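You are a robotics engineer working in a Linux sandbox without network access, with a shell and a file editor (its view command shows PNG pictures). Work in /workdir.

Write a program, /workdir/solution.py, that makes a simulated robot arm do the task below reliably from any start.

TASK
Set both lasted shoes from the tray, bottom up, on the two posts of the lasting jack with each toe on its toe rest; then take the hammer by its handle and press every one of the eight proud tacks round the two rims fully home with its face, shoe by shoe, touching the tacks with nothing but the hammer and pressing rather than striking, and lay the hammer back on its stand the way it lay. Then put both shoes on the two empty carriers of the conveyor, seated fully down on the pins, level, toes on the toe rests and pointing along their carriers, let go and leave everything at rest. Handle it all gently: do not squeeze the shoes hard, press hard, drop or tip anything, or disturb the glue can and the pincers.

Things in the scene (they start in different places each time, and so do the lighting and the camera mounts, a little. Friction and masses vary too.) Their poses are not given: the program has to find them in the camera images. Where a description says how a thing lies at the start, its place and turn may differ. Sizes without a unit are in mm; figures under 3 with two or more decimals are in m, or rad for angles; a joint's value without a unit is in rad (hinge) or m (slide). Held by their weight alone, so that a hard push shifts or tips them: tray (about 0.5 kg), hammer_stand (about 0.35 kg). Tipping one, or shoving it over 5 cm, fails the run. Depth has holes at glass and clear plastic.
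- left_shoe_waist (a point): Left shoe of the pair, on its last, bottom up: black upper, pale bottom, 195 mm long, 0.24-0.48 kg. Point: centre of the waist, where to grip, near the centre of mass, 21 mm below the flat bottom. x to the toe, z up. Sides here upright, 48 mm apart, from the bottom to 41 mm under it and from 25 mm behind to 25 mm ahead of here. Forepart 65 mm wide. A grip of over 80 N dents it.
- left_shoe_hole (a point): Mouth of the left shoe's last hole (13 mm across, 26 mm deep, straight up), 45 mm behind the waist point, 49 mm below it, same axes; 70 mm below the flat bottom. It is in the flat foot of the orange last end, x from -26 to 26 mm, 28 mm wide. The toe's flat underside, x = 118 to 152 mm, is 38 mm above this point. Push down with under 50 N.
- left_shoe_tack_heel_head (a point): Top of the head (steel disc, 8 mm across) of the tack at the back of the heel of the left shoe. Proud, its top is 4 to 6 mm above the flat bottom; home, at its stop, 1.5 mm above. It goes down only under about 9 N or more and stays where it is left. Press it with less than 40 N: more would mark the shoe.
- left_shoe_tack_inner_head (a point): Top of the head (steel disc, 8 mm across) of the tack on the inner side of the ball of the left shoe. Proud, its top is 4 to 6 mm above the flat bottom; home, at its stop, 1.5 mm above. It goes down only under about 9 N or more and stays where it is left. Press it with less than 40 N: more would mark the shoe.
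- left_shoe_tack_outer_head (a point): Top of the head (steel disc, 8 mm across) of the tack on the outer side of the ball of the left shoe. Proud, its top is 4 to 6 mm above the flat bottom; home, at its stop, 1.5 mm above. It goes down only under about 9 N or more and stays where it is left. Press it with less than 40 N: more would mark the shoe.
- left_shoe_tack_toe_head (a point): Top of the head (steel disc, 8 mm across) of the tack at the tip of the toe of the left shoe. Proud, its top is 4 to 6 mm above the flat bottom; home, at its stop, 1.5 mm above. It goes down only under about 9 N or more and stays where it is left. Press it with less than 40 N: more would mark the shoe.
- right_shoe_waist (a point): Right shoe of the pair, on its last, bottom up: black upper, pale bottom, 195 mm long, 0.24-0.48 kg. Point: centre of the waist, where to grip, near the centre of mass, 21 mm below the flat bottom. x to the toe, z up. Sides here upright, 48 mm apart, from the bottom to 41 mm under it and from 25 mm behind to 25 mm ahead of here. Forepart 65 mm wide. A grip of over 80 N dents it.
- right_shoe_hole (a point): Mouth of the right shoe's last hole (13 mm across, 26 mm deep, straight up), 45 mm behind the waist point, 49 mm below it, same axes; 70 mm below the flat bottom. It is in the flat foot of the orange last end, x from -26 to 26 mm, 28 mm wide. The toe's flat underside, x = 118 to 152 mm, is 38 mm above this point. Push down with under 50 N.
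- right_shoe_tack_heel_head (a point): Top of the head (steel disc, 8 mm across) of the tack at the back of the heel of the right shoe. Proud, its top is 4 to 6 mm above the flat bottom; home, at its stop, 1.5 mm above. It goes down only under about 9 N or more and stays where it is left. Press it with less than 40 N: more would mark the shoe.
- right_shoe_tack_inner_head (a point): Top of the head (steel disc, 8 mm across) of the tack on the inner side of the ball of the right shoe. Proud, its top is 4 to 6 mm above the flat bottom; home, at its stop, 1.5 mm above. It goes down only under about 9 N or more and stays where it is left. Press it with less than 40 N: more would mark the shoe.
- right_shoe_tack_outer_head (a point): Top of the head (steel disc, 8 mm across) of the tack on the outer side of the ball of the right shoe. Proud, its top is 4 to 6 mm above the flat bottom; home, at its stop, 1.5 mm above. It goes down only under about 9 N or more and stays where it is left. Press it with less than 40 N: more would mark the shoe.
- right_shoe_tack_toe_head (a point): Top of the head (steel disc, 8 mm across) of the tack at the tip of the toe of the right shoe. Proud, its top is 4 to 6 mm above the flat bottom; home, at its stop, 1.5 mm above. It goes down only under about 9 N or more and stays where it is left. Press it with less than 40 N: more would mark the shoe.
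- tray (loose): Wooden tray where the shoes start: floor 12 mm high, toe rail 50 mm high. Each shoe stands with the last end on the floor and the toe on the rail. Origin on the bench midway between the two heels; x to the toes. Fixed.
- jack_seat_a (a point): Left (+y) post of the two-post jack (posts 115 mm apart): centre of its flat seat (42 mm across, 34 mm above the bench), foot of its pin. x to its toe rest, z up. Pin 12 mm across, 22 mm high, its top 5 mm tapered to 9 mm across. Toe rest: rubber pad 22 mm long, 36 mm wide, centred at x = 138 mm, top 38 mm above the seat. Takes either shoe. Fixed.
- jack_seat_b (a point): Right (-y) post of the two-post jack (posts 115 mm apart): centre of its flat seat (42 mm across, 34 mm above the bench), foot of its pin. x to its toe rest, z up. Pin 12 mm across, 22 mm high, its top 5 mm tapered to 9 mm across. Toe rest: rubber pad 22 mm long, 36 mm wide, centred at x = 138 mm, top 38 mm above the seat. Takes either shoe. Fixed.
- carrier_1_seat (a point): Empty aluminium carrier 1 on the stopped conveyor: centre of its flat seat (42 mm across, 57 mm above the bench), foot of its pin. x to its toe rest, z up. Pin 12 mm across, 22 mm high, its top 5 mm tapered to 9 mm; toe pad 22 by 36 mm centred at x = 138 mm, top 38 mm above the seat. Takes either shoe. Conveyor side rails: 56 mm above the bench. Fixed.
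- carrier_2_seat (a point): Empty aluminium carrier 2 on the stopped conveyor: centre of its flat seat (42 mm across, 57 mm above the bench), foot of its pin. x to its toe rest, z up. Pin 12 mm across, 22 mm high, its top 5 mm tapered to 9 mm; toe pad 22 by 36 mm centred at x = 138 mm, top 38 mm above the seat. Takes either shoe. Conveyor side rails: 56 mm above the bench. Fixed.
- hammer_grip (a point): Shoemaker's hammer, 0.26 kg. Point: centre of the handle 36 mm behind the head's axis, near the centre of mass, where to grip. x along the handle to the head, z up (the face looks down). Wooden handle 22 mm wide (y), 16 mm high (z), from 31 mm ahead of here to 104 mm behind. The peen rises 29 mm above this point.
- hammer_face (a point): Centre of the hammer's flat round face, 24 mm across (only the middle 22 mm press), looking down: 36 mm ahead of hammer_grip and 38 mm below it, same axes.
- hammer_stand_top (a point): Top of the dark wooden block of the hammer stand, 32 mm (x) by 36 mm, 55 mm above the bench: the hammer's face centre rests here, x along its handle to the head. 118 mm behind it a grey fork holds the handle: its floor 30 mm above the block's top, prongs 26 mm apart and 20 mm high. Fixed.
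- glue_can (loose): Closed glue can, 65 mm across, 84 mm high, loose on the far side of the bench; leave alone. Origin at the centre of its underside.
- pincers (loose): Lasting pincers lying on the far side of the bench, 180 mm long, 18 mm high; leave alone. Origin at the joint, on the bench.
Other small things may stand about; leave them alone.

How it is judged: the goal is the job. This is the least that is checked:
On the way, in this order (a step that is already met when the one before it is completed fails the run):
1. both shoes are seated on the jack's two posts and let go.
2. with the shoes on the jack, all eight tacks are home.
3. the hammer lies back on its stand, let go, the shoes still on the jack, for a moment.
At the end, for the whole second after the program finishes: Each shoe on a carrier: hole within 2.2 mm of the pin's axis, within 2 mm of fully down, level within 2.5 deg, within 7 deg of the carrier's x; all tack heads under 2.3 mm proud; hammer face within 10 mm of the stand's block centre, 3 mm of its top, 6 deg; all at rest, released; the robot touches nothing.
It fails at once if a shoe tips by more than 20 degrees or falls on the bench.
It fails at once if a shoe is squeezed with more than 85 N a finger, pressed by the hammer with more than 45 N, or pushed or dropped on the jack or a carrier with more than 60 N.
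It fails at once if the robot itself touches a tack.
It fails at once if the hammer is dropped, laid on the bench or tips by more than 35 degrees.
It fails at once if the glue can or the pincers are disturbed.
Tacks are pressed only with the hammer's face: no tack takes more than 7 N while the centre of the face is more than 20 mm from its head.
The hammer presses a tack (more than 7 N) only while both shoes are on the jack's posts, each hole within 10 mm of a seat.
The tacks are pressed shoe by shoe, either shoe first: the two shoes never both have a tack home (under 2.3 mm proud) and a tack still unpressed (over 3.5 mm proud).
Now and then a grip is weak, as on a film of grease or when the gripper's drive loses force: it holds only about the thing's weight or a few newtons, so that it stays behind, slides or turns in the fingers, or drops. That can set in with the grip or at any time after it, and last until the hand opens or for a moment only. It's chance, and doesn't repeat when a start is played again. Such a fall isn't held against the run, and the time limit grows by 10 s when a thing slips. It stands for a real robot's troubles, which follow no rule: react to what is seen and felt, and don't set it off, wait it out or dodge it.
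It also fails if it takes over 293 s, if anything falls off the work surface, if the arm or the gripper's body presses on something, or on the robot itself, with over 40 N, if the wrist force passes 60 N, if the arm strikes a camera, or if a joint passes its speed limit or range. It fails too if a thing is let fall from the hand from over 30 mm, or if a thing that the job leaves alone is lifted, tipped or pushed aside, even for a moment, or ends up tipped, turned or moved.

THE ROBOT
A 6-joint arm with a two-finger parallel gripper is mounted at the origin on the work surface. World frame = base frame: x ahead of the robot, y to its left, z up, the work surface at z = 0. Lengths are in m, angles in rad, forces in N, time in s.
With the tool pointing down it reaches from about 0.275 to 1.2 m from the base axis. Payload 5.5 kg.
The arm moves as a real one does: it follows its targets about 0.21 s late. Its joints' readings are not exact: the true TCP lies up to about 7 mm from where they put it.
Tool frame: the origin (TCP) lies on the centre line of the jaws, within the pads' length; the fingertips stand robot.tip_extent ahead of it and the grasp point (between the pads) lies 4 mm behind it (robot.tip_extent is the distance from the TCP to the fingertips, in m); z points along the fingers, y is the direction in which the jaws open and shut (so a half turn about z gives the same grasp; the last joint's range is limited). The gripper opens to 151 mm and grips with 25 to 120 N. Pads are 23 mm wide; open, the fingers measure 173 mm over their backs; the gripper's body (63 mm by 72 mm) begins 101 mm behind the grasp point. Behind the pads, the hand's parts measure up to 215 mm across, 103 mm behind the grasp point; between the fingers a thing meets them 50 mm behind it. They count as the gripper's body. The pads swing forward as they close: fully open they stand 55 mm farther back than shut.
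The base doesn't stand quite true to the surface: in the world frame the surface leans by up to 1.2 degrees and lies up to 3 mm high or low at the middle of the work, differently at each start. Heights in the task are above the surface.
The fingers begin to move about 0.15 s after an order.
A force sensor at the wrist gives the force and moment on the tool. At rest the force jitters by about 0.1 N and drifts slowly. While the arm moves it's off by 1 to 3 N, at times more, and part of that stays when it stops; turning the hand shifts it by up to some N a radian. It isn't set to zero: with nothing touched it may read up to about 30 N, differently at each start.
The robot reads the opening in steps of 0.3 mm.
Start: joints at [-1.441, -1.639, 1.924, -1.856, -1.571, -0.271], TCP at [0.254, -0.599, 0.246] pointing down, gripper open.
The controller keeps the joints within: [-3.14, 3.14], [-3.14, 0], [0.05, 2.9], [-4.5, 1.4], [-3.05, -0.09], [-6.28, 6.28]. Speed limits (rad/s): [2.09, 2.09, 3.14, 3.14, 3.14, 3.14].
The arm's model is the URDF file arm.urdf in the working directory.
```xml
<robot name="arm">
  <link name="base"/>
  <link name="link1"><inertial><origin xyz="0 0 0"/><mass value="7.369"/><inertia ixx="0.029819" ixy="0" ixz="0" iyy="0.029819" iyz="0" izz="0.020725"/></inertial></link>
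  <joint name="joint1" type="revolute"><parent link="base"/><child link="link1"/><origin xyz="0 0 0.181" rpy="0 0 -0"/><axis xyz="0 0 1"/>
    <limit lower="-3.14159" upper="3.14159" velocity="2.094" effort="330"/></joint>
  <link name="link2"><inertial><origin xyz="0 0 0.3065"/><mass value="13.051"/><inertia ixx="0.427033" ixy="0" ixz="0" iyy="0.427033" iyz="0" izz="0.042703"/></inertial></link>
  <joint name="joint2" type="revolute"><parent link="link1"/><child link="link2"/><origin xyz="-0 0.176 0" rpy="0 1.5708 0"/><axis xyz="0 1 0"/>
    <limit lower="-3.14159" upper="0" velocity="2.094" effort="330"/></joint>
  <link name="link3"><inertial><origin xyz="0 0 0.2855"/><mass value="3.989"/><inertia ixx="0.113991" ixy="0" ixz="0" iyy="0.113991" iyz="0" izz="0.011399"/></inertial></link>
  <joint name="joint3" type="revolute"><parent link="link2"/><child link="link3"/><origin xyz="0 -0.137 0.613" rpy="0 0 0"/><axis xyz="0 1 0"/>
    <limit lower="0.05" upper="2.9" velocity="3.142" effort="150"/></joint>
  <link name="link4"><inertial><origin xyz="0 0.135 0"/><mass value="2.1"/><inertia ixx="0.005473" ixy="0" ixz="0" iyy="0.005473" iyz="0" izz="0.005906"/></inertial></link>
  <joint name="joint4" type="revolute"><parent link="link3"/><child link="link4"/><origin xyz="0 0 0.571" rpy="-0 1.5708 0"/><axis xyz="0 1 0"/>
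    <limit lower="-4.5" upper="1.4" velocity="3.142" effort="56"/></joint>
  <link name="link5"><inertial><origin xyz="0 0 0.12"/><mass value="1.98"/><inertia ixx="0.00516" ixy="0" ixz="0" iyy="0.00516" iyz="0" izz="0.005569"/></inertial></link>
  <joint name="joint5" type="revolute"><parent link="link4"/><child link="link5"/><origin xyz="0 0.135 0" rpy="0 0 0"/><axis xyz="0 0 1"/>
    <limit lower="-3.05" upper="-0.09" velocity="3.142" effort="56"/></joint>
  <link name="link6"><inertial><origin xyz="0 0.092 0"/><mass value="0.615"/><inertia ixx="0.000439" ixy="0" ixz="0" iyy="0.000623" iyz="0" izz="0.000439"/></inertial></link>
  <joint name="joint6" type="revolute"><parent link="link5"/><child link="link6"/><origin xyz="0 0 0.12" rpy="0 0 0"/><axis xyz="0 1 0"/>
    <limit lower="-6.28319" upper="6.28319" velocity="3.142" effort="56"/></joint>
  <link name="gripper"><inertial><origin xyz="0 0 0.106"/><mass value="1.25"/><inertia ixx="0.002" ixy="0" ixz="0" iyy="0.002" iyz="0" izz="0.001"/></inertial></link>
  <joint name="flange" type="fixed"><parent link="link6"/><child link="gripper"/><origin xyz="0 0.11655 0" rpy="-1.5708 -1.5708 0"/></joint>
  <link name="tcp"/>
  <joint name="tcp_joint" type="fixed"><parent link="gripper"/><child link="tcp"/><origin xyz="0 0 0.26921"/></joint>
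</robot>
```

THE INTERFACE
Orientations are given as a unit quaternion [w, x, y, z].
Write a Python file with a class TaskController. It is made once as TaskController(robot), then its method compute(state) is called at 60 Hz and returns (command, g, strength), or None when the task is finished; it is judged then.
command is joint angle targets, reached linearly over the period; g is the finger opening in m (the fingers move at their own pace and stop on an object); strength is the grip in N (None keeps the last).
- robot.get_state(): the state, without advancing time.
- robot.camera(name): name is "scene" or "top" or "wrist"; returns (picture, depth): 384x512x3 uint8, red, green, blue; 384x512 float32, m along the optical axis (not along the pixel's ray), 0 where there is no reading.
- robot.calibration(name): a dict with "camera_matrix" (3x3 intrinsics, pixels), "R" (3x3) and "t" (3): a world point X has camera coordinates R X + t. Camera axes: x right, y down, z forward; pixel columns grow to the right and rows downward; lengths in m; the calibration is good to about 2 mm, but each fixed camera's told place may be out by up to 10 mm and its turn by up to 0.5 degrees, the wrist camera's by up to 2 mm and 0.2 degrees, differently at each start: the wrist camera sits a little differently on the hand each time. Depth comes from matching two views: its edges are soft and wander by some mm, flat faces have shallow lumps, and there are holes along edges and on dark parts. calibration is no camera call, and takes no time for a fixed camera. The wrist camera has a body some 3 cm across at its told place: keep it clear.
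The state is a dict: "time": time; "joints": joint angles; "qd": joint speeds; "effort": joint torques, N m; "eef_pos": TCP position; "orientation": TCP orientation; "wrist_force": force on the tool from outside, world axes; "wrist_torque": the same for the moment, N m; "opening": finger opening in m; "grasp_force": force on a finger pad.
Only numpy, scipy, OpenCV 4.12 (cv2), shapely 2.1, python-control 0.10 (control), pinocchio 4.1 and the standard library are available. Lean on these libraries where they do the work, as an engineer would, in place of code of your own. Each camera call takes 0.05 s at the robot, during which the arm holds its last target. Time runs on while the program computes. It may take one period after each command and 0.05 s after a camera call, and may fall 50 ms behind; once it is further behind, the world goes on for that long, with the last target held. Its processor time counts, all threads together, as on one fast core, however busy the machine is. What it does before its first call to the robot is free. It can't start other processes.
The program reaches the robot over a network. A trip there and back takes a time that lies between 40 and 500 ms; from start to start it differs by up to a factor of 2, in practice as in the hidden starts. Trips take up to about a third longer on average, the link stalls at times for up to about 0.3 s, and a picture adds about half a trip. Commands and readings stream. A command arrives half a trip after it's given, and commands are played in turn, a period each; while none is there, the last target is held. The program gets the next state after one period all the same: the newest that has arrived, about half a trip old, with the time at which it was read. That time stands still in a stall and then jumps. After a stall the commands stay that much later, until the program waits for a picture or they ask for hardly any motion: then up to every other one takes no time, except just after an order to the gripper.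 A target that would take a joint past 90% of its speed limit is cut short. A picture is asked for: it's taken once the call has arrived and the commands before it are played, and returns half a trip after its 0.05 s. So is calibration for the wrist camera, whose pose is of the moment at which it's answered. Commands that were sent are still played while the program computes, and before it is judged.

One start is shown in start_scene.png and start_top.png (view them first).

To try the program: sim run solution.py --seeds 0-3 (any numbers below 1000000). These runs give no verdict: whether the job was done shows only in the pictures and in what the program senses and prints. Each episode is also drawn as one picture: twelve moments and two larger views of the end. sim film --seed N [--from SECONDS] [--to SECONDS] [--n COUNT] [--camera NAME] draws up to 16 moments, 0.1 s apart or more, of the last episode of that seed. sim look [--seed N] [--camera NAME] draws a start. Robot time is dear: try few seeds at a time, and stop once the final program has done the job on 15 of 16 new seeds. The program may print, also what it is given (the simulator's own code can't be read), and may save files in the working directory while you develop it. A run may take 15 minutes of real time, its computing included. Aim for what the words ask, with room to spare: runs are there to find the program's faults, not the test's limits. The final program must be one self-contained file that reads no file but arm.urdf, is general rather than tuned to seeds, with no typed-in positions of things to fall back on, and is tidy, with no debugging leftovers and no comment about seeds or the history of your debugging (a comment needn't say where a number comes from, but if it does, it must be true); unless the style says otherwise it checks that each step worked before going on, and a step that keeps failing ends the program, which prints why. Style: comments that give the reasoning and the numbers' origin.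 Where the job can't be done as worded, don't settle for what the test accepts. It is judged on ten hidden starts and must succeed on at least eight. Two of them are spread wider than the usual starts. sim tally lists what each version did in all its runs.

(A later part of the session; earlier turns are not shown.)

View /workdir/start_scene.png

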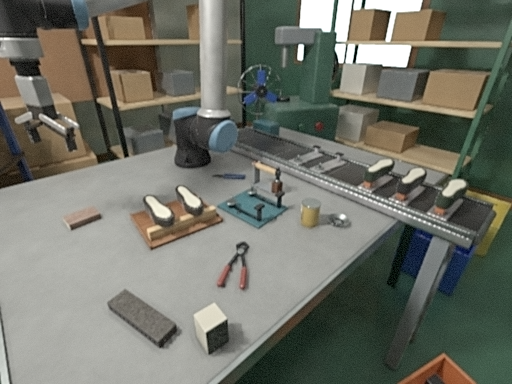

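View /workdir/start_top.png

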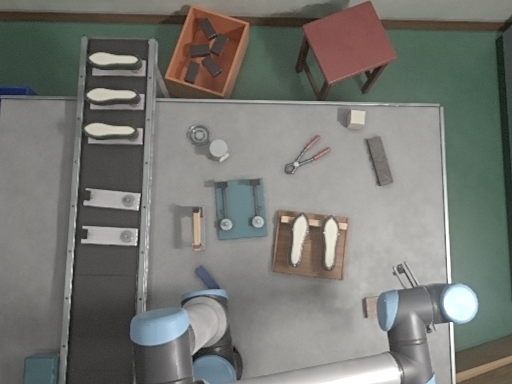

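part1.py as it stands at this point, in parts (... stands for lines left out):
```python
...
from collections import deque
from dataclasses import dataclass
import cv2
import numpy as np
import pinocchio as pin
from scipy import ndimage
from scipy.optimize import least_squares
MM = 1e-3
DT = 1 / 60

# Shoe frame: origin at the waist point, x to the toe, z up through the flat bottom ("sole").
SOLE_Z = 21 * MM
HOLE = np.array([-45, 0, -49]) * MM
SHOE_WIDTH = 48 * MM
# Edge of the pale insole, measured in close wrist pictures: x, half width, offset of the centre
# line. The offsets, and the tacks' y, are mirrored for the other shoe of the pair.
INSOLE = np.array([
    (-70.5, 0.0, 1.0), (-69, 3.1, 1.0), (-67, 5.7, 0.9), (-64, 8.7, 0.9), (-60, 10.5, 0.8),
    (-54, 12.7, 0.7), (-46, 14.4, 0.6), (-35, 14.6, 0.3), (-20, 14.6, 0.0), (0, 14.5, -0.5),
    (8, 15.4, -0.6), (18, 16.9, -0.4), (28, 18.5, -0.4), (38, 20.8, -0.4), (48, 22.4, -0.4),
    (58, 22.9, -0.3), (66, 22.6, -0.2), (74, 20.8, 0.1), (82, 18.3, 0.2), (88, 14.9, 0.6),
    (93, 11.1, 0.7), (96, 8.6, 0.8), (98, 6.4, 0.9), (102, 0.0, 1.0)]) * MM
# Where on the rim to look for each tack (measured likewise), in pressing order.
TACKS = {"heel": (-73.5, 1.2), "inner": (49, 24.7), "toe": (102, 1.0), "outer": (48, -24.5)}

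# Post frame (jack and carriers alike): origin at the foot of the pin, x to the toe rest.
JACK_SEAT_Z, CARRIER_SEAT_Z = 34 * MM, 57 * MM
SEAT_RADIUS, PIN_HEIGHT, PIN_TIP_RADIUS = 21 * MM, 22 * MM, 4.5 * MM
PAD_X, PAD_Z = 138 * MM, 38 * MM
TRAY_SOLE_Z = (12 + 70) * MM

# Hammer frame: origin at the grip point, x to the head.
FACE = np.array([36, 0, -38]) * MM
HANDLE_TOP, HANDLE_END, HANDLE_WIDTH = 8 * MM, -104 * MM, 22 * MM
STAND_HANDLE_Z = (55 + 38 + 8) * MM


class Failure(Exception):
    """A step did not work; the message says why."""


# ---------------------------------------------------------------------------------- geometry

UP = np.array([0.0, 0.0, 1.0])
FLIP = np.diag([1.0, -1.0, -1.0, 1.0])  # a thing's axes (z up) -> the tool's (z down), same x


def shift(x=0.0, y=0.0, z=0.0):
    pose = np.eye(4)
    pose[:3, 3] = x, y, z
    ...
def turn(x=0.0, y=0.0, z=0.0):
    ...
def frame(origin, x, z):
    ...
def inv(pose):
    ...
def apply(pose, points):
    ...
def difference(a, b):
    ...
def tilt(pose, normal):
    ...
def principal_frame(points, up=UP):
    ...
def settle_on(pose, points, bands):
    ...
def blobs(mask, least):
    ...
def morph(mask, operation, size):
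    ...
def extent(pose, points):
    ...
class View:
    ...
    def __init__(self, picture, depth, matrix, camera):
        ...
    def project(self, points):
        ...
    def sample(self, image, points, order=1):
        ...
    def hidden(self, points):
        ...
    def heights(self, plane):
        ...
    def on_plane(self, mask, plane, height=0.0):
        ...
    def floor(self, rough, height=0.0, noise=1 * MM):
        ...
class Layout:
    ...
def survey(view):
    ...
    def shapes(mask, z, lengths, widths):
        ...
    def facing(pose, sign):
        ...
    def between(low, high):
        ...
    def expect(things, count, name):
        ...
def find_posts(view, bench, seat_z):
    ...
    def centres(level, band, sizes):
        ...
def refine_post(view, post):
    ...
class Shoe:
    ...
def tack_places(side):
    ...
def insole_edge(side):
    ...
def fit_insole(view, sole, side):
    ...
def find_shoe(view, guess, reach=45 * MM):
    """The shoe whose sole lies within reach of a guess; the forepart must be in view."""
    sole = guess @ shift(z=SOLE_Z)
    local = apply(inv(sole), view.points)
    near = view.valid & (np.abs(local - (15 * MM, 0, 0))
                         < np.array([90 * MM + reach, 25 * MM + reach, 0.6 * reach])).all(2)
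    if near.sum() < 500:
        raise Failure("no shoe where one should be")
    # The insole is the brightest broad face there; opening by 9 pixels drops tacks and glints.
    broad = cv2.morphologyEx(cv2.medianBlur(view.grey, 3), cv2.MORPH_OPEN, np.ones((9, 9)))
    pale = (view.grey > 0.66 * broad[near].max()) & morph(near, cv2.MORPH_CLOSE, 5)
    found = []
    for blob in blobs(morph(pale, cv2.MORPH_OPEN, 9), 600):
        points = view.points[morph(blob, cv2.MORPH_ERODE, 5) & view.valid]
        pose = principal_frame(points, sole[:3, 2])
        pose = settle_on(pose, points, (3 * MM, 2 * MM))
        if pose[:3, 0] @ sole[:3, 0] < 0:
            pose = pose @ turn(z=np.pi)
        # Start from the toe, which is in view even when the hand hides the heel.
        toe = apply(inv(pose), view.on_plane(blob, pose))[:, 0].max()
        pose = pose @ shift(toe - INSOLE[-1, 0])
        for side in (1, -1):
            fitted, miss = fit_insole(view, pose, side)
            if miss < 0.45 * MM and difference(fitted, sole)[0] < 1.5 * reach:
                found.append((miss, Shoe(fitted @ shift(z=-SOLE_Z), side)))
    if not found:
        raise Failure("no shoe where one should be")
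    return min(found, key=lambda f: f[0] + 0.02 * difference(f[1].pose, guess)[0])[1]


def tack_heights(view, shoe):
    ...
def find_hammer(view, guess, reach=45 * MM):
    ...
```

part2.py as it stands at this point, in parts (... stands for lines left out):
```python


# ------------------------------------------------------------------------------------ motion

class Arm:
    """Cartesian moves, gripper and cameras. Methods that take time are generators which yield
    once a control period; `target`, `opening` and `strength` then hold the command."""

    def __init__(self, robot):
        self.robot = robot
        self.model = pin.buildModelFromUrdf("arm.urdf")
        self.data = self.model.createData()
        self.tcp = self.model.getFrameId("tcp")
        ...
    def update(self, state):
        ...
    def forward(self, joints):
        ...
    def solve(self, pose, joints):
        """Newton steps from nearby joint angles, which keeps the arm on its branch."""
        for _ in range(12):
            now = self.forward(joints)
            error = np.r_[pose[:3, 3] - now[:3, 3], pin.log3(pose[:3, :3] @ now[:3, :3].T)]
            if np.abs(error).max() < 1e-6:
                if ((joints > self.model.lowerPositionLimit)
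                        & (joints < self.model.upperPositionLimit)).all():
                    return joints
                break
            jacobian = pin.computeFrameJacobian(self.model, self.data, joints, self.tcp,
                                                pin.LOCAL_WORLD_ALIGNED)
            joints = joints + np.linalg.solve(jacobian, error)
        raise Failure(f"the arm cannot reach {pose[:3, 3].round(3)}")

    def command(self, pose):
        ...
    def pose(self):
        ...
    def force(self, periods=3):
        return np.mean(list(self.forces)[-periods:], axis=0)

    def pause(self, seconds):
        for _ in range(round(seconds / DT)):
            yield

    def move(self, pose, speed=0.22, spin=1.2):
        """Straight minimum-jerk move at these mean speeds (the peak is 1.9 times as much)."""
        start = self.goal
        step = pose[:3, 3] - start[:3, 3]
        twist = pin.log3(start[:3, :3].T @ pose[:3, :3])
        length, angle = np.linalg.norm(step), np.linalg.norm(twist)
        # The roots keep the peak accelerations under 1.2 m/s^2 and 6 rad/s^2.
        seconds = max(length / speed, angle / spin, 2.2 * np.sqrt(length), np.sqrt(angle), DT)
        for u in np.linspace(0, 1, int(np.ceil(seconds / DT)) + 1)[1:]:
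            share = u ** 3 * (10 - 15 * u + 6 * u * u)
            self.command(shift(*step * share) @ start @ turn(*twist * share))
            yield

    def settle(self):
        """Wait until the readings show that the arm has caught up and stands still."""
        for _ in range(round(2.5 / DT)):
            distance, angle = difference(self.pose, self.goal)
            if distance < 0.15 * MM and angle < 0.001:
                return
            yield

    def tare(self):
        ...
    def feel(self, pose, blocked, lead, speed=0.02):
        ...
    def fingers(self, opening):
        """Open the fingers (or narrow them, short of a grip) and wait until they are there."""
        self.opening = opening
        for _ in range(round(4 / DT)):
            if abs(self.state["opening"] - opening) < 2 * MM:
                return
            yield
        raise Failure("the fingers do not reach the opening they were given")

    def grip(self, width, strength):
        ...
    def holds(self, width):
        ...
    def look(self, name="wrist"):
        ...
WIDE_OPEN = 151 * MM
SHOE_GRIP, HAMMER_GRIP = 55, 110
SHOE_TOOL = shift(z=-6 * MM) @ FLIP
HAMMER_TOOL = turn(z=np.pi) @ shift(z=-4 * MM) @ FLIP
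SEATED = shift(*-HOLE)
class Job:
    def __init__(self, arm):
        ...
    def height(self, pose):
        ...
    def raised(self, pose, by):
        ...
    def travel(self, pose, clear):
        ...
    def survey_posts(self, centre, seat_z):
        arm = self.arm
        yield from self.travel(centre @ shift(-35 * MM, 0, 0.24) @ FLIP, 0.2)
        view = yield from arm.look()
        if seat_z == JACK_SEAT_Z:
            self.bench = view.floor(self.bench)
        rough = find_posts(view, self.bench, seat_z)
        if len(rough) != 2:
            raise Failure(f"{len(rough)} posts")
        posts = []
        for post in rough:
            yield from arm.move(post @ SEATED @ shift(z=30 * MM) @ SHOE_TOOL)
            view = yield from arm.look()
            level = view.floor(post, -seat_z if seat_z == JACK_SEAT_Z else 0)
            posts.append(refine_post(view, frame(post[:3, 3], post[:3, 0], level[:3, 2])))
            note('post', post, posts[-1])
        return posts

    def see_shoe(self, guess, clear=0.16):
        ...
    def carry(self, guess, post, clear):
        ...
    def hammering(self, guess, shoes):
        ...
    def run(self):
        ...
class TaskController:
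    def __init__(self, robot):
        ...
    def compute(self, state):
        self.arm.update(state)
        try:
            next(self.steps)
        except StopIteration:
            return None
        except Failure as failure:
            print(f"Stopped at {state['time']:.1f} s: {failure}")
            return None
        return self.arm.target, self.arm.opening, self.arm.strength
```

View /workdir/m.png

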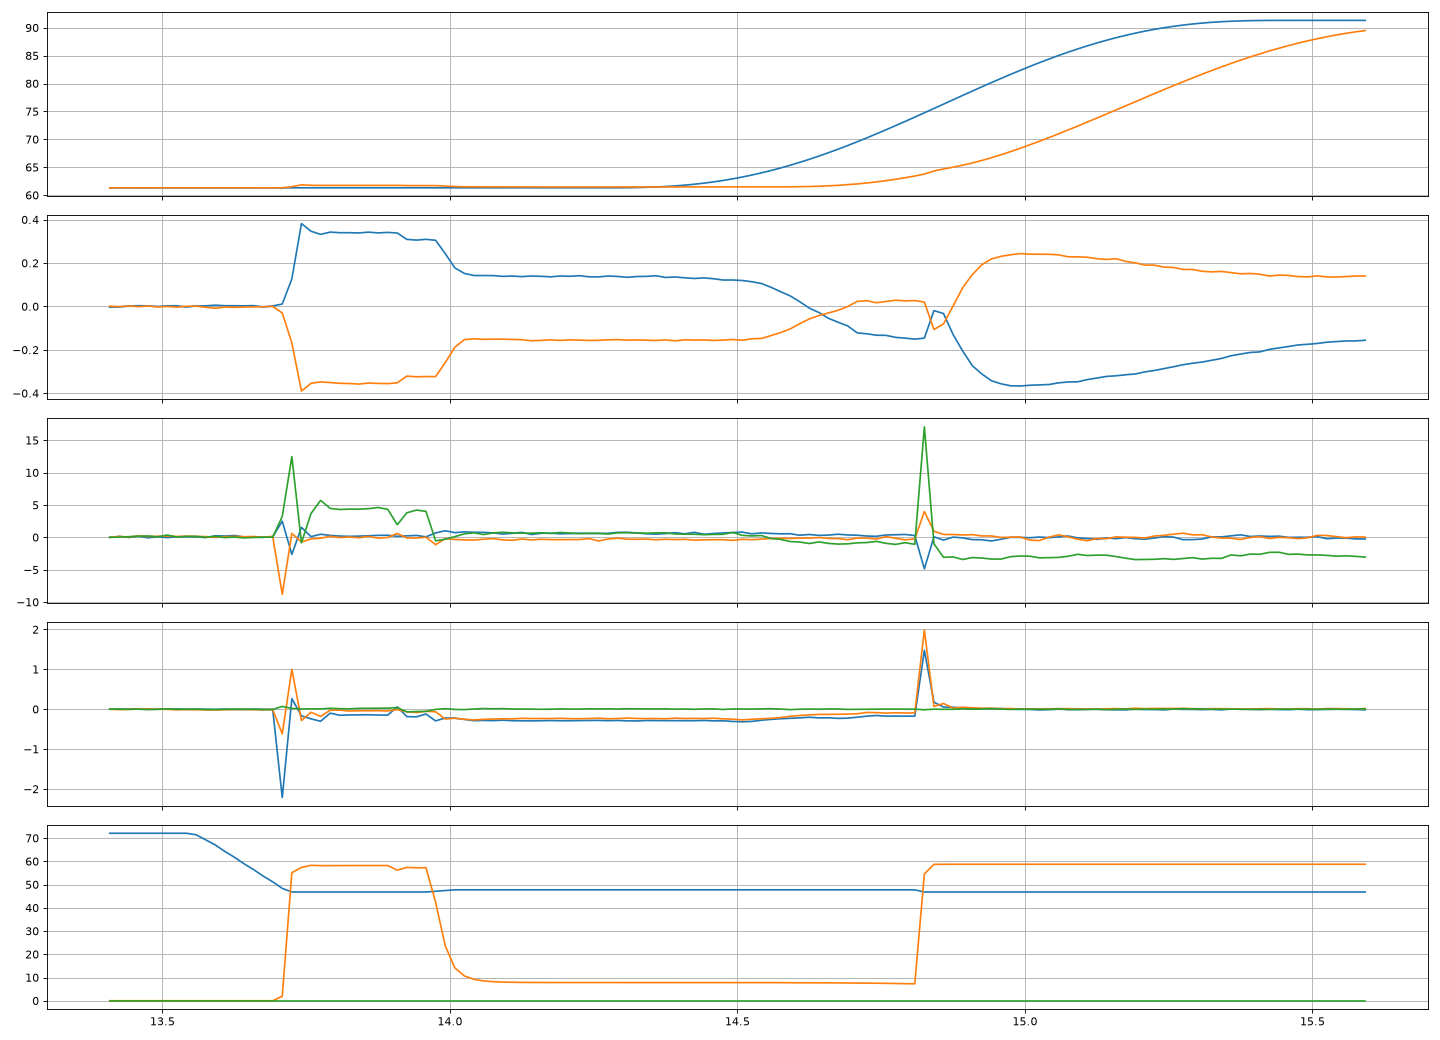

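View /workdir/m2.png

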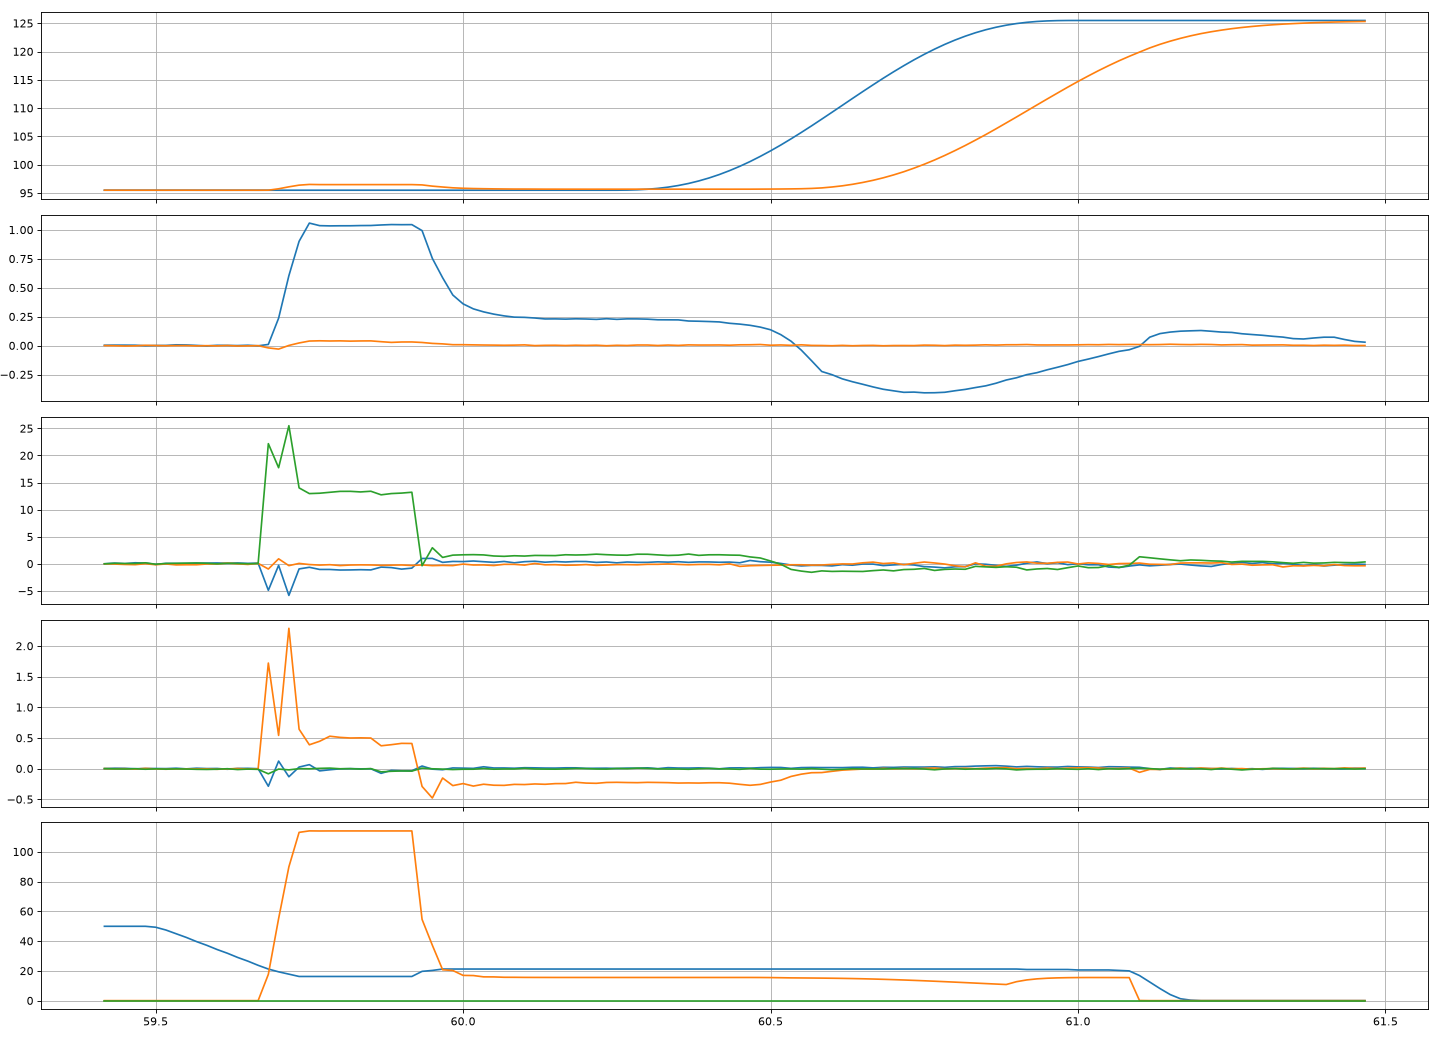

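```bash
cd /workdir; python - <<'E'
import numpy as np
from part1 import INSOLE,TACKS
# into the gripped frame: +3.5 mm along, +0.52 mm across, turned 0.42 deg
for x,h,m in INSOLE*1e3: print('(%g, %.1f, %.1f),'%(round(x+3.5,1),h,m+.52+x*np.radians(.42)),end=' ')
print()
for k,(x,y) in TACKS.items(): print(k,x+3.5-y*np.radians(.42),y+.52+x*np.radians(.42))
s=open('part1.py').read()
a=s.index("INSOLE = np.array(["); b=s.index("# Post frame")
s=s[:a]+'''INSOLE = np.array([
    (-67, 0.0, 1.0), (-65.5, 3.1, 1.0), (-63.5, 5.7, 0.9), (-60.5, 8.7, 0.9), (-56.5, 10.5, 0.9),
    (-50.5, 12.7, 0.8), (-42.5, 14.4, 0.8), (-31.5, 14.6, 0.6), (-16.5, 14.6, 0.4),
    (3.5, 14.5, 0.0), (11.5, 15.4, 0.0), (21.5, 16.9, 0.3), (31.5, 18.5, 0.3), (41.5, 20.8, 0.4),
    (51.5, 22.4, 0.5), (61.5, 22.9, 0.6), (69.5, 22.6, 0.8), (77.5, 20.8, 1.2), (85.5, 18.3, 1.3),
    (91.5, 14.9, 1.8), (96.5, 11.1, 1.9), (99.5, 8.6, 2.0), (101.5, 6.4, 2.1), (105.5, 0.0, 2.3),
]) * MM
# Where on the rim each tack is (measured likewise), in pressing order.
TACKS = {"heel": (-70, 1.2), "inner": (52.3, 25.6), "toe": (105.5, 2.3), "outer": (51.7, -23.6)}

'''+s[b:]
s=s.replace('''    return min(found, key=lambda f: f[0] + 0.02 * difference(f[1].pose, guess)[0])[1]
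''','''    _, sole, side = min(found, key=lambda f: f[0] + 0.02 * difference(f[1], sole)[0])
    # The hand may have cut the insole in two: take the plane from all of it that shows.
    local = apply(inv(sole), view.points)
    inside = np.abs(local[..., 1]) < np.interp(local[..., 0], *INSOLE.T[:2]) - 3 * MM
    inside &= ~morph(np.abs(local[..., 2]) > 8 * MM, cv2.MORPH_DILATE, 3)
    sole = settle_on(sole, view.points[inside & view.valid], (3 * MM, 2 * MM))
    return Shoe(fit_insole(view, sole, side)[0] @ shift(z=-SOLE_Z), side)
''').replace("found.append((miss, Shoe(fitted @ shift(z=-SOLE_Z), side)))","found.append((miss, fitted, side))")
s=s.replace('''class Failure(Exception):
    """A step did not work; the message says why."""
''','''class Failure(Exception):
    """A step did not work; the message says why."""


class Slip(Failure):
    """The thing in the hand is not held as it should be."""
''')
open('part1.py','w').write(s)

s=open('part2.py').read()
a=s.index("    def move(self"); b=s.index("    def settle(self")
s=s[:a]+'''    def move(self, pose, speed=0.25):
        """Straight minimum-jerk move at this mean speed (the peak is 1.9 times as much)."""
        start = self.goal
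        step = pose[:3, 3] - start[:3, 3]
        change = pose[:3, :3] @ start[:3, :3].T
        spin = np.arctan2(change[1, 0] - change[0, 1], change[0, 0] + change[1, 1])
        # A large turn about the vertical goes the long way if it would wind up the last joint.
        if abs(spin) > 1 and not -5.5 < self.target[5] - spin < 2.5:
            spin -= np.sign(spin) * 2 * np.pi
        lean = pin.log3(start[:3, :3].T @ turn(z=-spin)[:3, :3] @ pose[:3, :3])
        length, angle = np.linalg.norm(step), abs(spin) + np.linalg.norm(lean)
        # The roots keep the peak accelerations under 1.2 m/s^2 and 6 rad/s^2.
        seconds = max(length / speed, angle / 1.1, 2.2 * np.sqrt(length), np.sqrt(angle), DT)
        for u in np.linspace(0, 1, int(np.ceil(seconds / DT)) + 1)[1:]:
            share = u ** 3 * (10 - 15 * u + 6 * u * u)
            now = turn(z=spin * share) @ start @ turn(*lean * share)
            now[:3, 3] = start[:3, 3] + step * share
            self.command(now)
            yield

    def wound_back(self, pose):
        """A pose from which joints 1, 5 and 6 all turn forwards to reach the given one.

        The joints have play (1.5 mm measured at the TCP) that their readings do not show.
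        Arriving always from here, and from above for joints 2 to 4, takes it up the same way.
        """
        base = turn(z=-0.008) @ pose
        radial = np.r_[pose[:2, 3] / np.linalg.norm(pose[:2, 3]), 0]
        return base

'''+s[b:]
open('part2.py','w').write(s)
E
cat > part2.py <<'E'


# ------------------------------------------------------------------------------------ motion

WIDE_OPEN = 151 * MM
# Measured: the readings fall behind the command by about this much per newton of contact
# force, and a contact as a whole builds up about 10 N per millimetre of command.
SERVO_GIVE = 0.05 * MM


class Arm:
    """Cartesian moves, gripper and cameras. Methods that take time are generators which yield
    once a control period; `target`, `opening` and `strength` then hold the command."""

    def __init__(self, robot):
        self.robot = robot
        self.model = pin.buildModelFromUrdf("arm.urdf")
        self.data = self.model.createData()
        self.tcp = self.model.getFrameId("tcp")
        self.state = self.target = self.goal = self.mount = None
        self.opening, self.strength = WIDE_OPEN, None
        self.forces = deque(maxlen=10)
        self.zero = np.zeros(3)

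    def update(self, state):
        self.state = state
        self.forces.append(np.array(state["wrist_force"]))
        if self.target is None:
            self.target = np.array(state["joints"], float)
            self.goal = self.forward(self.target)

    def forward(self, joints):
        pin.framesForwardKinematics(self.model, self.data, np.asarray(joints, float))
        return self.data.oMf[self.tcp].homogeneous.copy()

    def solve(self, pose):
        """Joint angles by short Newton steps from the present ones, so on the same branch."""
        joints = self.target
        for _ in range(60):
            now = self.forward(joints)
            error = np.r_[pose[:3, 3] - now[:3, 3], pin.log3(pose[:3, :3] @ now[:3, :3].T)]
            if np.abs(error).max() < 1e-6:
                return joints
            jacobian = pin.computeFrameJacobian(self.model, self.data, joints, self.tcp,
                                                pin.LOCAL_WORLD_ALIGNED)
            step = np.linalg.solve(jacobian, error)
            joints = joints + step / max(1.0, np.abs(step).max() / 0.2)
        raise Failure(f"the arm cannot reach {pose[:3, 3].round(3)}")

    def command(self, pose):
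        joints = self.solve(pose)
        if ((joints < self.model.lowerPositionLimit)
                | (joints > self.model.upperPositionLimit)).any():
            raise Failure(f"a joint would leave its range at {pose[:3, 3].round(3)}")
        self.target, self.goal = joints, pose

    @property
    def pose(self):
        return self.forward(self.state["joints"])

    @property
    def push(self):
        """Upward force on the hand since the last tare, over three readings."""
        return np.mean(list(self.forces)[-3:], axis=0)[2] - self.zero[2]

    def pause(self, seconds):
        for _ in range(round(seconds / DT)):
            yield

    def move(self, pose, speed=0.25):
        """Straight minimum-jerk move at this mean speed (the peak is 1.9 times as much)."""
        start = self.goal
        step = pose[:3, 3] - start[:3, 3]
        change = pose[:3, :3] @ start[:3, :3].T
        spin = np.arctan2(change[1, 0] - change[0, 1], change[0, 0] + change[1, 1])
        # A large turn about the vertical goes the long way if it would wind up the last joint.
        if abs(spin) > 1 and not -5.5 < self.target[5] - spin < 2.5:
            spin -= np.sign(spin) * 2 * np.pi
        lean = pin.log3(start[:3, :3].T @ turn(z=-spin)[:3, :3] @ pose[:3, :3])
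        length, angle = np.linalg.norm(step), abs(spin) + np.linalg.norm(lean)
        # The roots keep the peak accelerations under 1.2 m/s^2 and 6 rad/s^2.
        seconds = max(length / speed, angle / 1.1, 2.2 * np.sqrt(length), np.sqrt(angle), DT)
        for u in np.linspace(0, 1, int(np.ceil(seconds / DT)) + 1)[1:]:
            share = u ** 3 * (10 - 15 * u + 6 * u * u)
            now = turn(z=spin * share) @ start @ turn(*lean * share)
            now[:3, 3] = start[:3, 3] + step * share
            self.command(now)
            yield

    def wound_back(self, pose):
        """A pose from which joints 1, 5 and 6 all turn forwards to reach the given one.

        The joints have play (1.5 mm measured at the TCP, so about 0.003 rad) that their readings
        do not show. Arriving always from here, and from above for joints 2 to 4, takes it up the
        same way every time.
        """
        return self.forward(self.solve(pose) - 0.007 * np.array([1, 0, 0, 0, 1, 1]))

    def settle(self):
        """Wait until the readings show that the arm has caught up and stands still."""
        for _ in range(round(2 / DT)):
            distance, angle = difference(self.pose, self.goal)
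            if distance < 1 * MM and angle < 0.004 and np.abs(self.state["qd"]).max() < 0.004:
                return
            yield

    def tare(self):
        """Zero the wrist force at rest: its offset changes with every move."""
        yield from self.settle()
        yield from self.pause(self.forces.maxlen * DT)
        self.zero = np.mean(self.forces, axis=0)

    def feel(self, pose, limit, lead):
        """Creep down to a pose, or until the hand meets `limit` newtons; True in that case.

        Readings come late and so do commands, so the command is never let run more than `lead`
        ahead of the last reading. However slow the network is, stalls included, the force then
        overshoots by no more than about 10 N per millimetre of lead.
        """
        start = self.goal
        length = np.linalg.norm(pose[:3, 3] - start[:3, 3])
        way = (pose[:3, 3] - start[:3, 3]) / length
        sent, waited = 0.0, 0.0
        while waited < 1.5:
            reached = (self.pose[:3, 3] - start[:3, 3]) @ way + SERVO_GIVE * max(self.push, 0.0)
            if self.push > limit:
                self.command(shift(*way * min(sent, reached)) @ start)
                return True
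            if reached > length - 0.2 * MM:
                break
            step = np.clip(min(reached + lead, length) - sent, 0, 0.025 * DT)
            sent += step
            waited = waited + DT if step < 0.002 * MM else 0.0
            self.command(shift(*way * sent) @ start)
            yield
        return False

    def fingers(self, opening):
        """Open the fingers (or narrow them, short of a grip) and wait until they are there."""
        self.opening = opening
        for _ in range(round(4 / DT)):
            if abs(self.state["opening"] - opening) < 2 * MM:
                return
            yield
        raise Failure("the fingers do not reach the opening they were given")

    def grip(self, width, strength):
        """Close on something of this width and wait until the pads' force is steady."""
        self.strength = strength
        # Left to themselves the fingers close at 150 mm/s (measured), which knocks the thing.
        while self.opening > width - 8 * MM:
            self.opening -= (0.15 if self.opening > width + 8 * MM else 0.04) * DT
            yield
        self.opening = 0.0
        recent = deque(maxlen=20)
        for _ in range(round(2 / DT)):
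            yield
            recent.append(self.state["grasp_force"])
            if len(recent) == recent.maxlen and min(recent) > max(2.0, 0.9 * max(recent)):
                break

    def weak(self):
        return self.state["grasp_force"] < 0.6 * self.strength

    def empty(self):
        """Nothing between the pads: even squeezed, the handle keeps them 16 mm apart."""
        return self.state["opening"] < 10 * MM

    def look(self, name="wrist"):
        yield from self.settle()
        picture, depth = self.robot.camera(name)
        if name != "wrist" or self.mount is None:
            told = self.robot.calibration(name)
            camera = np.eye(4)
            camera[:3] = np.c_[told["R"], told["t"]]
            camera, matrix = inv(camera), np.array(told["camera_matrix"])
            if name != "wrist":
                return View(picture, depth, matrix, camera)
            # Asked for only once, as it costs a round trip: the camera is fixed to the hand.
            self.mount = inv(self.forward(self.robot.get_state()["joints"])) @ camera, matrix
        self.update(self.robot.get_state())
        return View(picture, depth, self.mount[1], self.pose @ self.mount[0])


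def watch(steps, alarm, reason):
    """Run some steps, but break off with a Slip as soon as alarm() holds."""
    while not alarm():
        try:
            next(steps)
        except StopIteration as end:
            return end.value
        yield
    raise Slip(reason)


# -------------------------------------------------------------------------------------- task

SHOE_GRIP, HAMMER_GRIP = 55, 110
SHOE_TOOL = shift(z=-6 * MM) @ FLIP
HAMMER_TOOL = turn(z=np.pi) @ shift(z=-4 * MM) @ FLIP
SEATED = shift(*-HOLE)
SEARCH = [(0, 0)] + [(2.8 * MM * np.cos(a), 2.8 * MM * np.sin(a))
                     for a in np.radians([0, 180, 60, 240, 120, 300])]
PRESS = 22
TRIES = 6


class Job:
    def __init__(self, arm):
        self.arm = arm
        self.bench = None
        self.sideways = None

    def height(self, pose):
        return apply(inv(self.bench), pose[:3, 3])[2]

    def raised(self, pose, by):
        return shift(*self.bench[:3, 2] * by) @ pose

    def in_hand(self, tool):
        """Where the camera will see a thing in the hand that is gripped in this way."""
        return shift(y=self.sideways or 0.0) @ inv(tool)

    def go_over(self, pose, clear):
        """Rise to the height `clear` and cross to a point at least 20 mm above a pose."""
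        arm = self.arm
        if self.height(arm.goal) < clear - MM:
            yield from arm.move(self.raised(arm.goal, clear - self.height(arm.goal)))
        yield from arm.move(arm.wound_back(
            self.raised(pose, max(20 * MM, clear - self.height(pose)))))

    def travel(self, pose, clear):
        yield from self.go_over(pose, clear)
        yield from self.arm.move(pose)

    def survey_posts(self, centre, seat_z):
        arm = self.arm
        arm.opening = WIDE_OPEN
        yield from self.travel(centre @ shift(-35 * MM, 0, 0.22) @ FLIP, 0.2)
        view = yield from arm.look()
        if seat_z == JACK_SEAT_Z:
            self.bench = view.floor(self.bench)
        rough = find_posts(view, self.bench, seat_z)
        if len(rough) != 2:
            raise Failure(f"{len(rough)} posts")
        posts = []
        for post in rough:
            yield from self.travel(post @ SEATED @ shift(z=30 * MM) @ SHOE_TOOL, 0.0)
            view = yield from arm.look()
            level = view.floor(post, -seat_z if seat_z == JACK_SEAT_Z else 0)
            posts.append(refine_post(view, frame(post[:3, 3], post[:3, 0], level[:3, 2])))
            note('post', post, posts[-1])
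        return posts

    def see_shoe(self, guess, clear):
        arm = self.arm
        arm.opening = WIDE_OPEN
        yield from self.travel(guess @ shift(-8 * MM, 0, 70 * MM) @ FLIP, clear)
        yield from arm.fingers(WIDE_OPEN)
        view = yield from arm.look()
        shoe = find_shoe(view, guess)
        note('shoe', shoe.pose, shoe.side, tack_heights(view, shoe) / MM)
        return shoe

    def take(self, pose, tool, width, strength, find):
        """Grip a thing, lift it 10 mm and check it; return its pose in the hand."""
        arm = self.arm
        expected = self.in_hand(tool)
        grasp = pose @ inv(expected)
        arm.opening = width + 24 * MM
        yield from arm.move(arm.wound_back(self.raised(grasp, 55 * MM)))
        yield from arm.fingers(width + 24 * MM)
        yield from arm.move(grasp, 0.08)
        yield from arm.tare()
        try:
            yield from arm.grip(width, strength)
            note('grip', arm.state['opening'], arm.state['grasp_force'], arm.forces[-1] - arm.zero)
            yield from watch(arm.move(self.raised(grasp, 10 * MM), 0.02), arm.weak, "weak grip")
            view = yield from watch(arm.look(), arm.weak, "weak grip")
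            held = inv(arm.pose) @ find(view, arm.pose @ expected)
            note('held', tool @ held, arm.forces[-1] - arm.zero)
            distance, angle = difference(held, expected)
            if distance > 5 * MM or angle > np.radians(4) or arm.weak():
                raise Slip("it did not come up with the hand")
        except Failure:
            if self.height(arm.goal) > self.height(grasp) + MM:
                yield from arm.feel(grasp, 4, 2 * MM)
            yield from self.let_go(width)
            raise
        return held

    def let_go(self, width):
        yield from self.arm.fingers(width + 24 * MM)
        yield from self.arm.move(self.raised(self.arm.goal, 50 * MM), 0.1)

    def put_on_post(self, post, held, clear):
        arm = self.arm
        yield from self.go_over(self.raised(post @ SEATED @ inv(held), PIN_HEIGHT + 3 * MM), clear)
        for dx, dy in SEARCH:
            view = yield from arm.look()
            held = inv(arm.pose) @ find_shoe(view, arm.pose @ held).pose
            note('held', SHOE_TOOL @ held)
            seat = post @ shift(dx, dy) @ SEATED @ inv(held)
            yield from self.travel(self.raised(seat, PIN_HEIGHT + 3 * MM), 0.0)
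            yield from arm.tare()
            blocked = yield from arm.feel(self.raised(seat, PIN_HEIGHT - 5 * MM), 7, 1.5 * MM)
            if not blocked:
                blocked = yield from arm.feel(self.raised(seat, 4 * MM), 10, 2.5 * MM)
                note('in', blocked, arm.forces[-1] - arm.zero)
            if not blocked:
                yield from arm.feel(self.raised(seat, -2 * MM), 7, 1.2 * MM)
            note('down', (dx, dy), apply(inv(post), apply(arm.pose @ held, HOLE)) / MM, arm.forces[-1] - arm.zero)
            if self.height(arm.pose) - self.height(seat) < 6 * MM:
                return
            yield from arm.move(self.raised(seat, PIN_HEIGHT + 8 * MM), 0.03)
        raise Failure("the shoe's hole does not find the pin")

    def move_shoe(self, guess, post, clear):
        arm = self.arm
        shoe = yield from self.see_shoe(guess, clear)
        for _ in range(TRIES):
            try:
                held = yield from self.take(shoe.pose, SHOE_TOOL, SHOE_WIDTH, SHOE_GRIP,
                                            lambda view, near: find_shoe(view, near).pose)
            except Failure as failure:
                note('RETRY', failure)
                shoe = yield from self.see_shoe(shoe.pose, 0.0)
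                continue
            if self.sideways is None:
                self.sideways = held[1, 3]
            try:
                yield from watch(self.put_on_post(post, held, clear), arm.empty, "dropped")
            except Slip:
                note('DROPPED')
                yield from self.debug_look()
                raise
            yield from self.let_go(SHOE_WIDTH)
            shoe = yield from self.see_shoe(post @ SEATED, 0.0)
            note('seated', inv(post @ SEATED) @ shoe.pose)
            distance, angle = difference(shoe.pose, post @ SEATED)
            if distance < 3 * MM and angle < np.radians(3):
                return shoe
        raise Failure("a shoe could not be seated")

    def debug_look(self):
        self.arm.opening = WIDE_OPEN
        yield from self.arm.pause(.5)
        yield from self.arm.move(self.raised(self.arm.goal, 0.15))
        yield from self.arm.look()

    def hammer_in_hand(self, view, held):
        """The pads fix all but the hammer's slide and pitch between them; measure those."""
        nominal = self.in_hand(HAMMER_TOOL)
        seen = inv(self.arm.pose @ nominal) @ find_hammer(view, self.arm.pose @ held)
        note('hammer held', seen)
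        return nominal @ shift(seen[0, 3], 0, seen[2, 3]) @ turn(y=np.arctan2(-seen[2, 0], seen[0, 0]))

    def press_shoe(self, shoe, held):
        arm = self.arm
        across = turn(z=-np.pi / 2)
        pressed = set()
        for _ in range(4):
            yield from self.travel(shoe.pose @ across @ shift(-50 * MM, 0, 75 * MM) @ FLIP, 0.165)
            view = yield from arm.look()
            held = self.hammer_in_hand(view, held)
            shoe = find_shoe(view, shoe.pose, 20 * MM)
            heights = tack_heights(view, shoe)
            note('tacks', shoe.pose, heights / MM)
            todo = [i for i in range(4) if i not in pressed or heights[i] > 1.8 * MM]
            if not todo:
                return held
            sole = shoe.pose @ shift(z=SOLE_Z)
            for i in todo:
                flush = (sole @ shift(*tack_places(shoe.side)[i]) @ across @ turn(z=np.pi)
                         @ shift(*-FACE) @ inv(held))
                yield from arm.move(self.raised(flush, 16 * MM))
                yield from arm.move(self.raised(flush, 8 * MM))
                yield from arm.tare()
                if (yield from arm.feel(self.raised(flush, -5 * MM), PRESS, 1.2 * MM)):
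                    pressed.add(i)
                note('press', i, (self.height(arm.pose) - self.height(flush)) / MM, arm.forces[-1] - arm.zero)
                yield from arm.move(self.raised(flush, 16 * MM), 0.04)
        raise Failure("a tack does not go home")

    def lay_hammer(self, rest, held):
        arm = self.arm
        yield from self.go_over(rest @ inv(held), 0.165)
        held = self.hammer_in_hand((yield from arm.look()), held)
        down = rest @ inv(held)
        yield from self.travel(self.raised(down, 24 * MM), 0.0)
        yield from arm.tare()
        if not (yield from arm.feel(self.raised(down, 4 * MM), 4, 2.5 * MM)):
            yield from arm.feel(self.raised(down, -2 * MM), 4, 1.2 * MM)
        note('lay', (self.height(arm.pose) - self.height(down)) / MM, arm.forces[-1] - arm.zero)
        yield from self.let_go(HANDLE_WIDTH)

    def see_hammer(self, guess, clear):
        arm = self.arm
        yield from self.travel(guess @ shift(z=65 * MM) @ HAMMER_TOOL, clear)
        pose = find_hammer((yield from arm.look()), guess)
        note('hammer', pose)
        return pose

    def hammering(self, guess, shoes):
        arm = self.arm
        arm.opening = 72 * MM
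        pose = yield from self.see_hammer(guess, 0.17)
        shoes = list(shoes)
        for _ in range(TRIES):
            pose = frame(pose[:3, 3], pose[:3, 0], self.bench[:3, 2])
            try:
                held = yield from self.take(pose, HAMMER_TOOL, HANDLE_WIDTH, HAMMER_GRIP, find_hammer)
            except Failure as failure:
                note('RETRY', failure)
                pose = yield from self.see_hammer(pose, 0.0)
                continue
            held = self.in_hand(HAMMER_TOOL)
            try:
                while shoes:
                    held = yield from watch(self.press_shoe(shoes[0], held), arm.weak, "weak grip")
                    shoes.pop(0)
            except Slip:
                note('WEAK')
            try:
                yield from watch(self.lay_hammer(pose, held), arm.empty, "dropped")
            except Slip:
                note('DROPPED')
                yield from self.debug_look()
                raise
            pose = yield from self.see_hammer(pose, 0.0)
            if not shoes:
                return
        raise Failure("hammer")

    def run(self):
        arm = self.arm
        layout = survey((yield from arm.look("top")))
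        self.bench = layout.bench
        posts = yield from self.survey_posts(layout.jack, JACK_SEAT_Z)
        posts.sort(key=lambda p: -p[1, 3])
        layout.shoes.sort(key=lambda p: -p[1, 3])
        shoes = []
        for guess, post in zip(layout.shoes, posts):
            shoes.append((yield from self.move_shoe(guess, post, 0.145)))
        yield from self.hammering(layout.hammer, shoes)
        centre = layout.carriers[0].copy()
        centre[:3, 3] = np.mean([c[:3, 3] for c in layout.carriers], 0)
        carriers = yield from self.survey_posts(centre, CARRIER_SEAT_Z)
        for shoe, post in zip(shoes, carriers):
            yield from self.move_shoe(shoe.pose, post, 0.19)
        yield from arm.settle()
        note('DONE')


class TaskController:
    def __init__(self, robot):
        self.arm = Arm(robot)
        self.steps = Job(self.arm).run()

    def compute(self, state):
        self.arm.update(state)
        try:
            next(self.steps)
        except StopIteration:
            return None
        except Failure as failure:
            print(f"Stopped at {state['time']:.1f} s: {failure}")
            return None
        return self.arm.target, self.arm.opening, self.arm.strength
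E
cat part1.py part2.py dbg.py > dev.py; time sim run dev.py --seeds 2; cat $(ls -t d/run*.txt | head -1)
```

```text
(-67, 0.0, 1.0), (-65.5, 3.1, 1.0), (-63.5, 5.7, 0.9), (-60.5, 8.7, 1.0), (-56.5, 10.5, 0.9), (-50.5, 12.7, 0.8), (-42.5, 14.4, 0.8), (-31.5, 14.6, 0.6), (-16.5, 14.6, 0.4), (3.5, 14.5, 0.0), (11.5, 15.4, -0.0), (21.5, 16.9, 0.3), (31.5, 18.5, 0.3), (41.5, 20.8, 0.4), (51.5, 22.4, 0.5), (61.5, 22.9, 0.6), (69.5, 22.6, 0.8), (77.5, 20.8, 1.2), (85.5, 18.3, 1.3), (91.5, 14.9, 1.8), (96.5, 11.1, 1.9), (99.5, 8.6, 2.0), (101.5, 6.4, 2.1), (105.5, 0.0, 2.3), 
heel -70.00879645943004 1.1812168599093504
inner 52.31893954339811 25.579188760060433
toe 105.49266961714163 2.267699051554371
outer 51.67959438003022 -23.628141622797944
seed 2: ran (163.38 s, 2.02 s of it while the program computed)
  peaks (forces smoothed over 0.04 s; joint_speed as a share of its limit): {'wrist_N': 28.78, 'joint_speed': 0.77}
  printed:
    d/run_ea3c8
seed 2 drawn, picture: /workdir/pics/film_22_2.png
1 run
5.7 v2 post (613.7 -77.5 38.3 | yaw 6.46 n -0.61 -0.64) (612.4 -77.0 38.1 | yaw 6.32 n -0.62 -0.68)
7.6 v3 post (627.1 -191.6 37.4 | yaw 6.97 n -0.61 -0.64) (624.8 -191.9 36.6 | yaw 6.31 n -0.60 -0.62)
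10.3 v4 shoe (440.8 -295.8 62.6 | yaw -35.31 n -0.65 -0.72) 1 [4.03 4.49 3.92 3.76]
13.4 v4 grip 0.0468 56.6387 [-0.6   0.91  5.66]
14.5 v5 held (-0.9 -0.8 -3.8 | yaw 0.92 n 3.39 0.05) [-0.08  0.04 -4.37]
17.2 v6 held (-1.3 -0.8 -5.5 | yaw 0.92 n 4.85 -0.02)
21.6 v6 in False [ 0.76 -3.36  0.45]
22.5 v6 down (0, 0) [-0.15 -0.25  0.47] [-3.73 -2.68  9.41]
24.9 v7 shoe (657.0 -73.1 88.5 | yaw 6.46 n -0.56 -0.63) 1 [4.39 4.88 4.21 3.39]
24.9 v7 seated (0.4 -0.5 0.8 | yaw 0.14 n 0.07 0.04)
27.7 v8 shoe (371.1 -390.5 61.1 | yaw -38.15 n -0.41 -0.38) -1 [3.41 4.04 4.48 3.72]
30.9 v8 grip 0.0468 55.4395 [-1.34  1.46  6.95]
32.0 v9 held (-0.3 -0.7 -0.9 | yaw -0.24 n 0.11 0.06) [ 0.06  0.23 -4.63]
34.8 v10 held (-0.2 -0.7 -1.0 | yaw -0.29 n 0.10 0.12)
39.1 v10 in False [ 0.22 -0.2  -0.1 ]
39.9 v10 down (0, 0) [-0.2   0.14  0.41] [-3.45  1.37  9.48]
42.4 v11 shoe (669.2 -187.2 87.0 | yaw 6.36 n -0.60 -0.62) -1 [3.48 4.11 4.72 4.18]
42.4 v11 seated (0.2 0.3 0.9 | yaw 0.06 n -0.00 0.00)
46.5 v12 hammer (670.1 64.8 99.6 | yaw -1.32 n -0.61 -0.98)
49.3 v12 grip 0.0165 113.1597 [-2.62  0.33 12.85]
50.4 v13 held (-0.3 0.7 -1.6 | yaw -0.28 n 0.08 0.17) [-0.4   0.05 -2.56]
53.6 v14 hammer held (0.1 -0.3 -1.5 | yaw -0.43 n 0.03 0.21)
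53.6 v14 tacks (657.0 -70.7 88.6 | yaw 6.47 n -0.55 -0.96) [3.83 4.46 3.6  3.25]
57.9 v14 press 0 -0.3940 [-4.27 -0.49 22.66]
63.1 v14 press 1 -2.1935 [-3.    0.4  22.91]
68.0 v14 press 2 -1.5264 [-4.23 -0.66 22.39]
72.8 v14 press 3 -1.4273 [-2.5  -3.87 22.17]
75.3 v15 hammer held (0.1 -0.4 -1.5 | yaw -0.46 n 0.01 -0.15)
75.3 v15 tacks (656.9 -70.5 88.6 | yaw 6.39 n -0.54 -1.00) [0.02 0.3  0.03 0.39]
77.5 v16 hammer held (-0.3 -0.3 -1.5 | yaw -0.48 n 0.02 0.03)
77.5 v16 tacks (669.2 -184.9 87.1 | yaw 6.39 n -0.55 -0.63) [2.39 3.66 4.34 3.96]
81.6 v16 press 0 -0.5252 [-4.42  0.13 22.91]
87.4 v16 press 1 -1.7500 [-1.96 -4.87 22.18]
92.4 v16 press 2 -1.4737 [-4.32 -0.67 22.16]
97.2 v16 press 3 -1.6397 [-3.2   2.72 22.44]
99.6 v17 hammer held (0.1 -0.4 -1.5 | yaw -0.49 n -0.03 -0.12)
99.6 v17 tacks (669.1 -184.8 87.1 | yaw 6.36 n -0.57 -0.84) [0.23 0.35 0.13 0.06]
102.3 v18 hammer held (-0.4 -0.0 -1.5 | yaw -0.17 n 0.02 -0.11)
107.1 v18 lay -0.3286 [-0.86 -0.06  5.4 ]
109.5 v19 hammer (670.7 65.2 99.6 | yaw -1.35 n -0.56 -1.01)
114.5 v21 post (608.5 312.6 68.4 | yaw 87.97 n -0.61 -0.64) (608.0 311.5 66.6 | yaw 87.45 n -0.60 -1.03)
116.5 v22 post (459.5 309.1 66.7 | yaw 94.75 n -0.61 -0.64) (458.3 309.2 66.1 | yaw 95.01 n -0.59 -1.07)
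120.1 v23 shoe (656.9 -73.0 88.5 | yaw 6.37 n -0.64 -0.63) 1 [0.28 0.41 0.61 0.67]
123.3 v23 grip 0.0468 55.6138 [-2.16 -0.18  6.16]
124.4 v24 held (-0.2 -0.8 -0.9 | yaw 0.16 n 0.01 -0.05) [ 0.66 -1.27 -4.92]
127.6 v25 held (-0.2 -0.8 -0.9 | yaw 0.20 n 0.09 -0.22)
132.5 v25 in False [ 5.36 -1.96  1.43]
133.7 v25 down (0, 0) [-0.27 -0.64  0.53] [ 2.33 -4.09  8.97]
136.1 v26 shoe (611.0 355.3 117.4 | yaw 87.68 n -0.50 -1.05) 1 [ 0.16  0.41  0.69 -0.09]
136.1 v26 seated (-0.2 -1.4 0.9 | yaw 0.23 n -0.01 -0.11)
139.8 v27 shoe (669.0 -187.2 87.0 | yaw 6.31 n -0.59 -0.59) -1 [0.07 0.38 0.71 0.38]
143.2 v27 grip 0.0474 33.1928 [ 0.52 -0.1   1.77]
144.8 v27 RETRY weak grip
146.3 v28 shoe (669.5 -187.5 87.0 | yaw 5.19 n -0.59 -0.57) -1 [0.25 0.35 0.92 0.56]
149.4 v28 grip 0.0468 55.3407 [-3.96  1.1   7.71]
150.5 v29 held (-0.2 -0.7 -0.9 | yaw -0.18 n 0.03 0.07) [ 0.16 -1.84 -4.95]
154.2 v30 held (-0.3 -0.8 -0.9 | yaw -0.15 n 0.05 -0.04)
158.6 v30 in False [ 0.23 -0.12 -0.37]
159.4 v30 down (0, 0) [-0.1   0.35  0.44] [-4.74 -2.77 10.37]
161.9 v31 shoe (453.5 353.0 116.8 | yaw 95.06 n -0.79 -1.08) -1 [0.36 0.11 0.93 0.35]
161.9 v31 seated (-0.0 0.3 0.9 | yaw 0.05 n 0.01 0.20)
161.9 v31 DONE

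real	5m6.407s
user	0m0.032s
sys	0m0.009s
```

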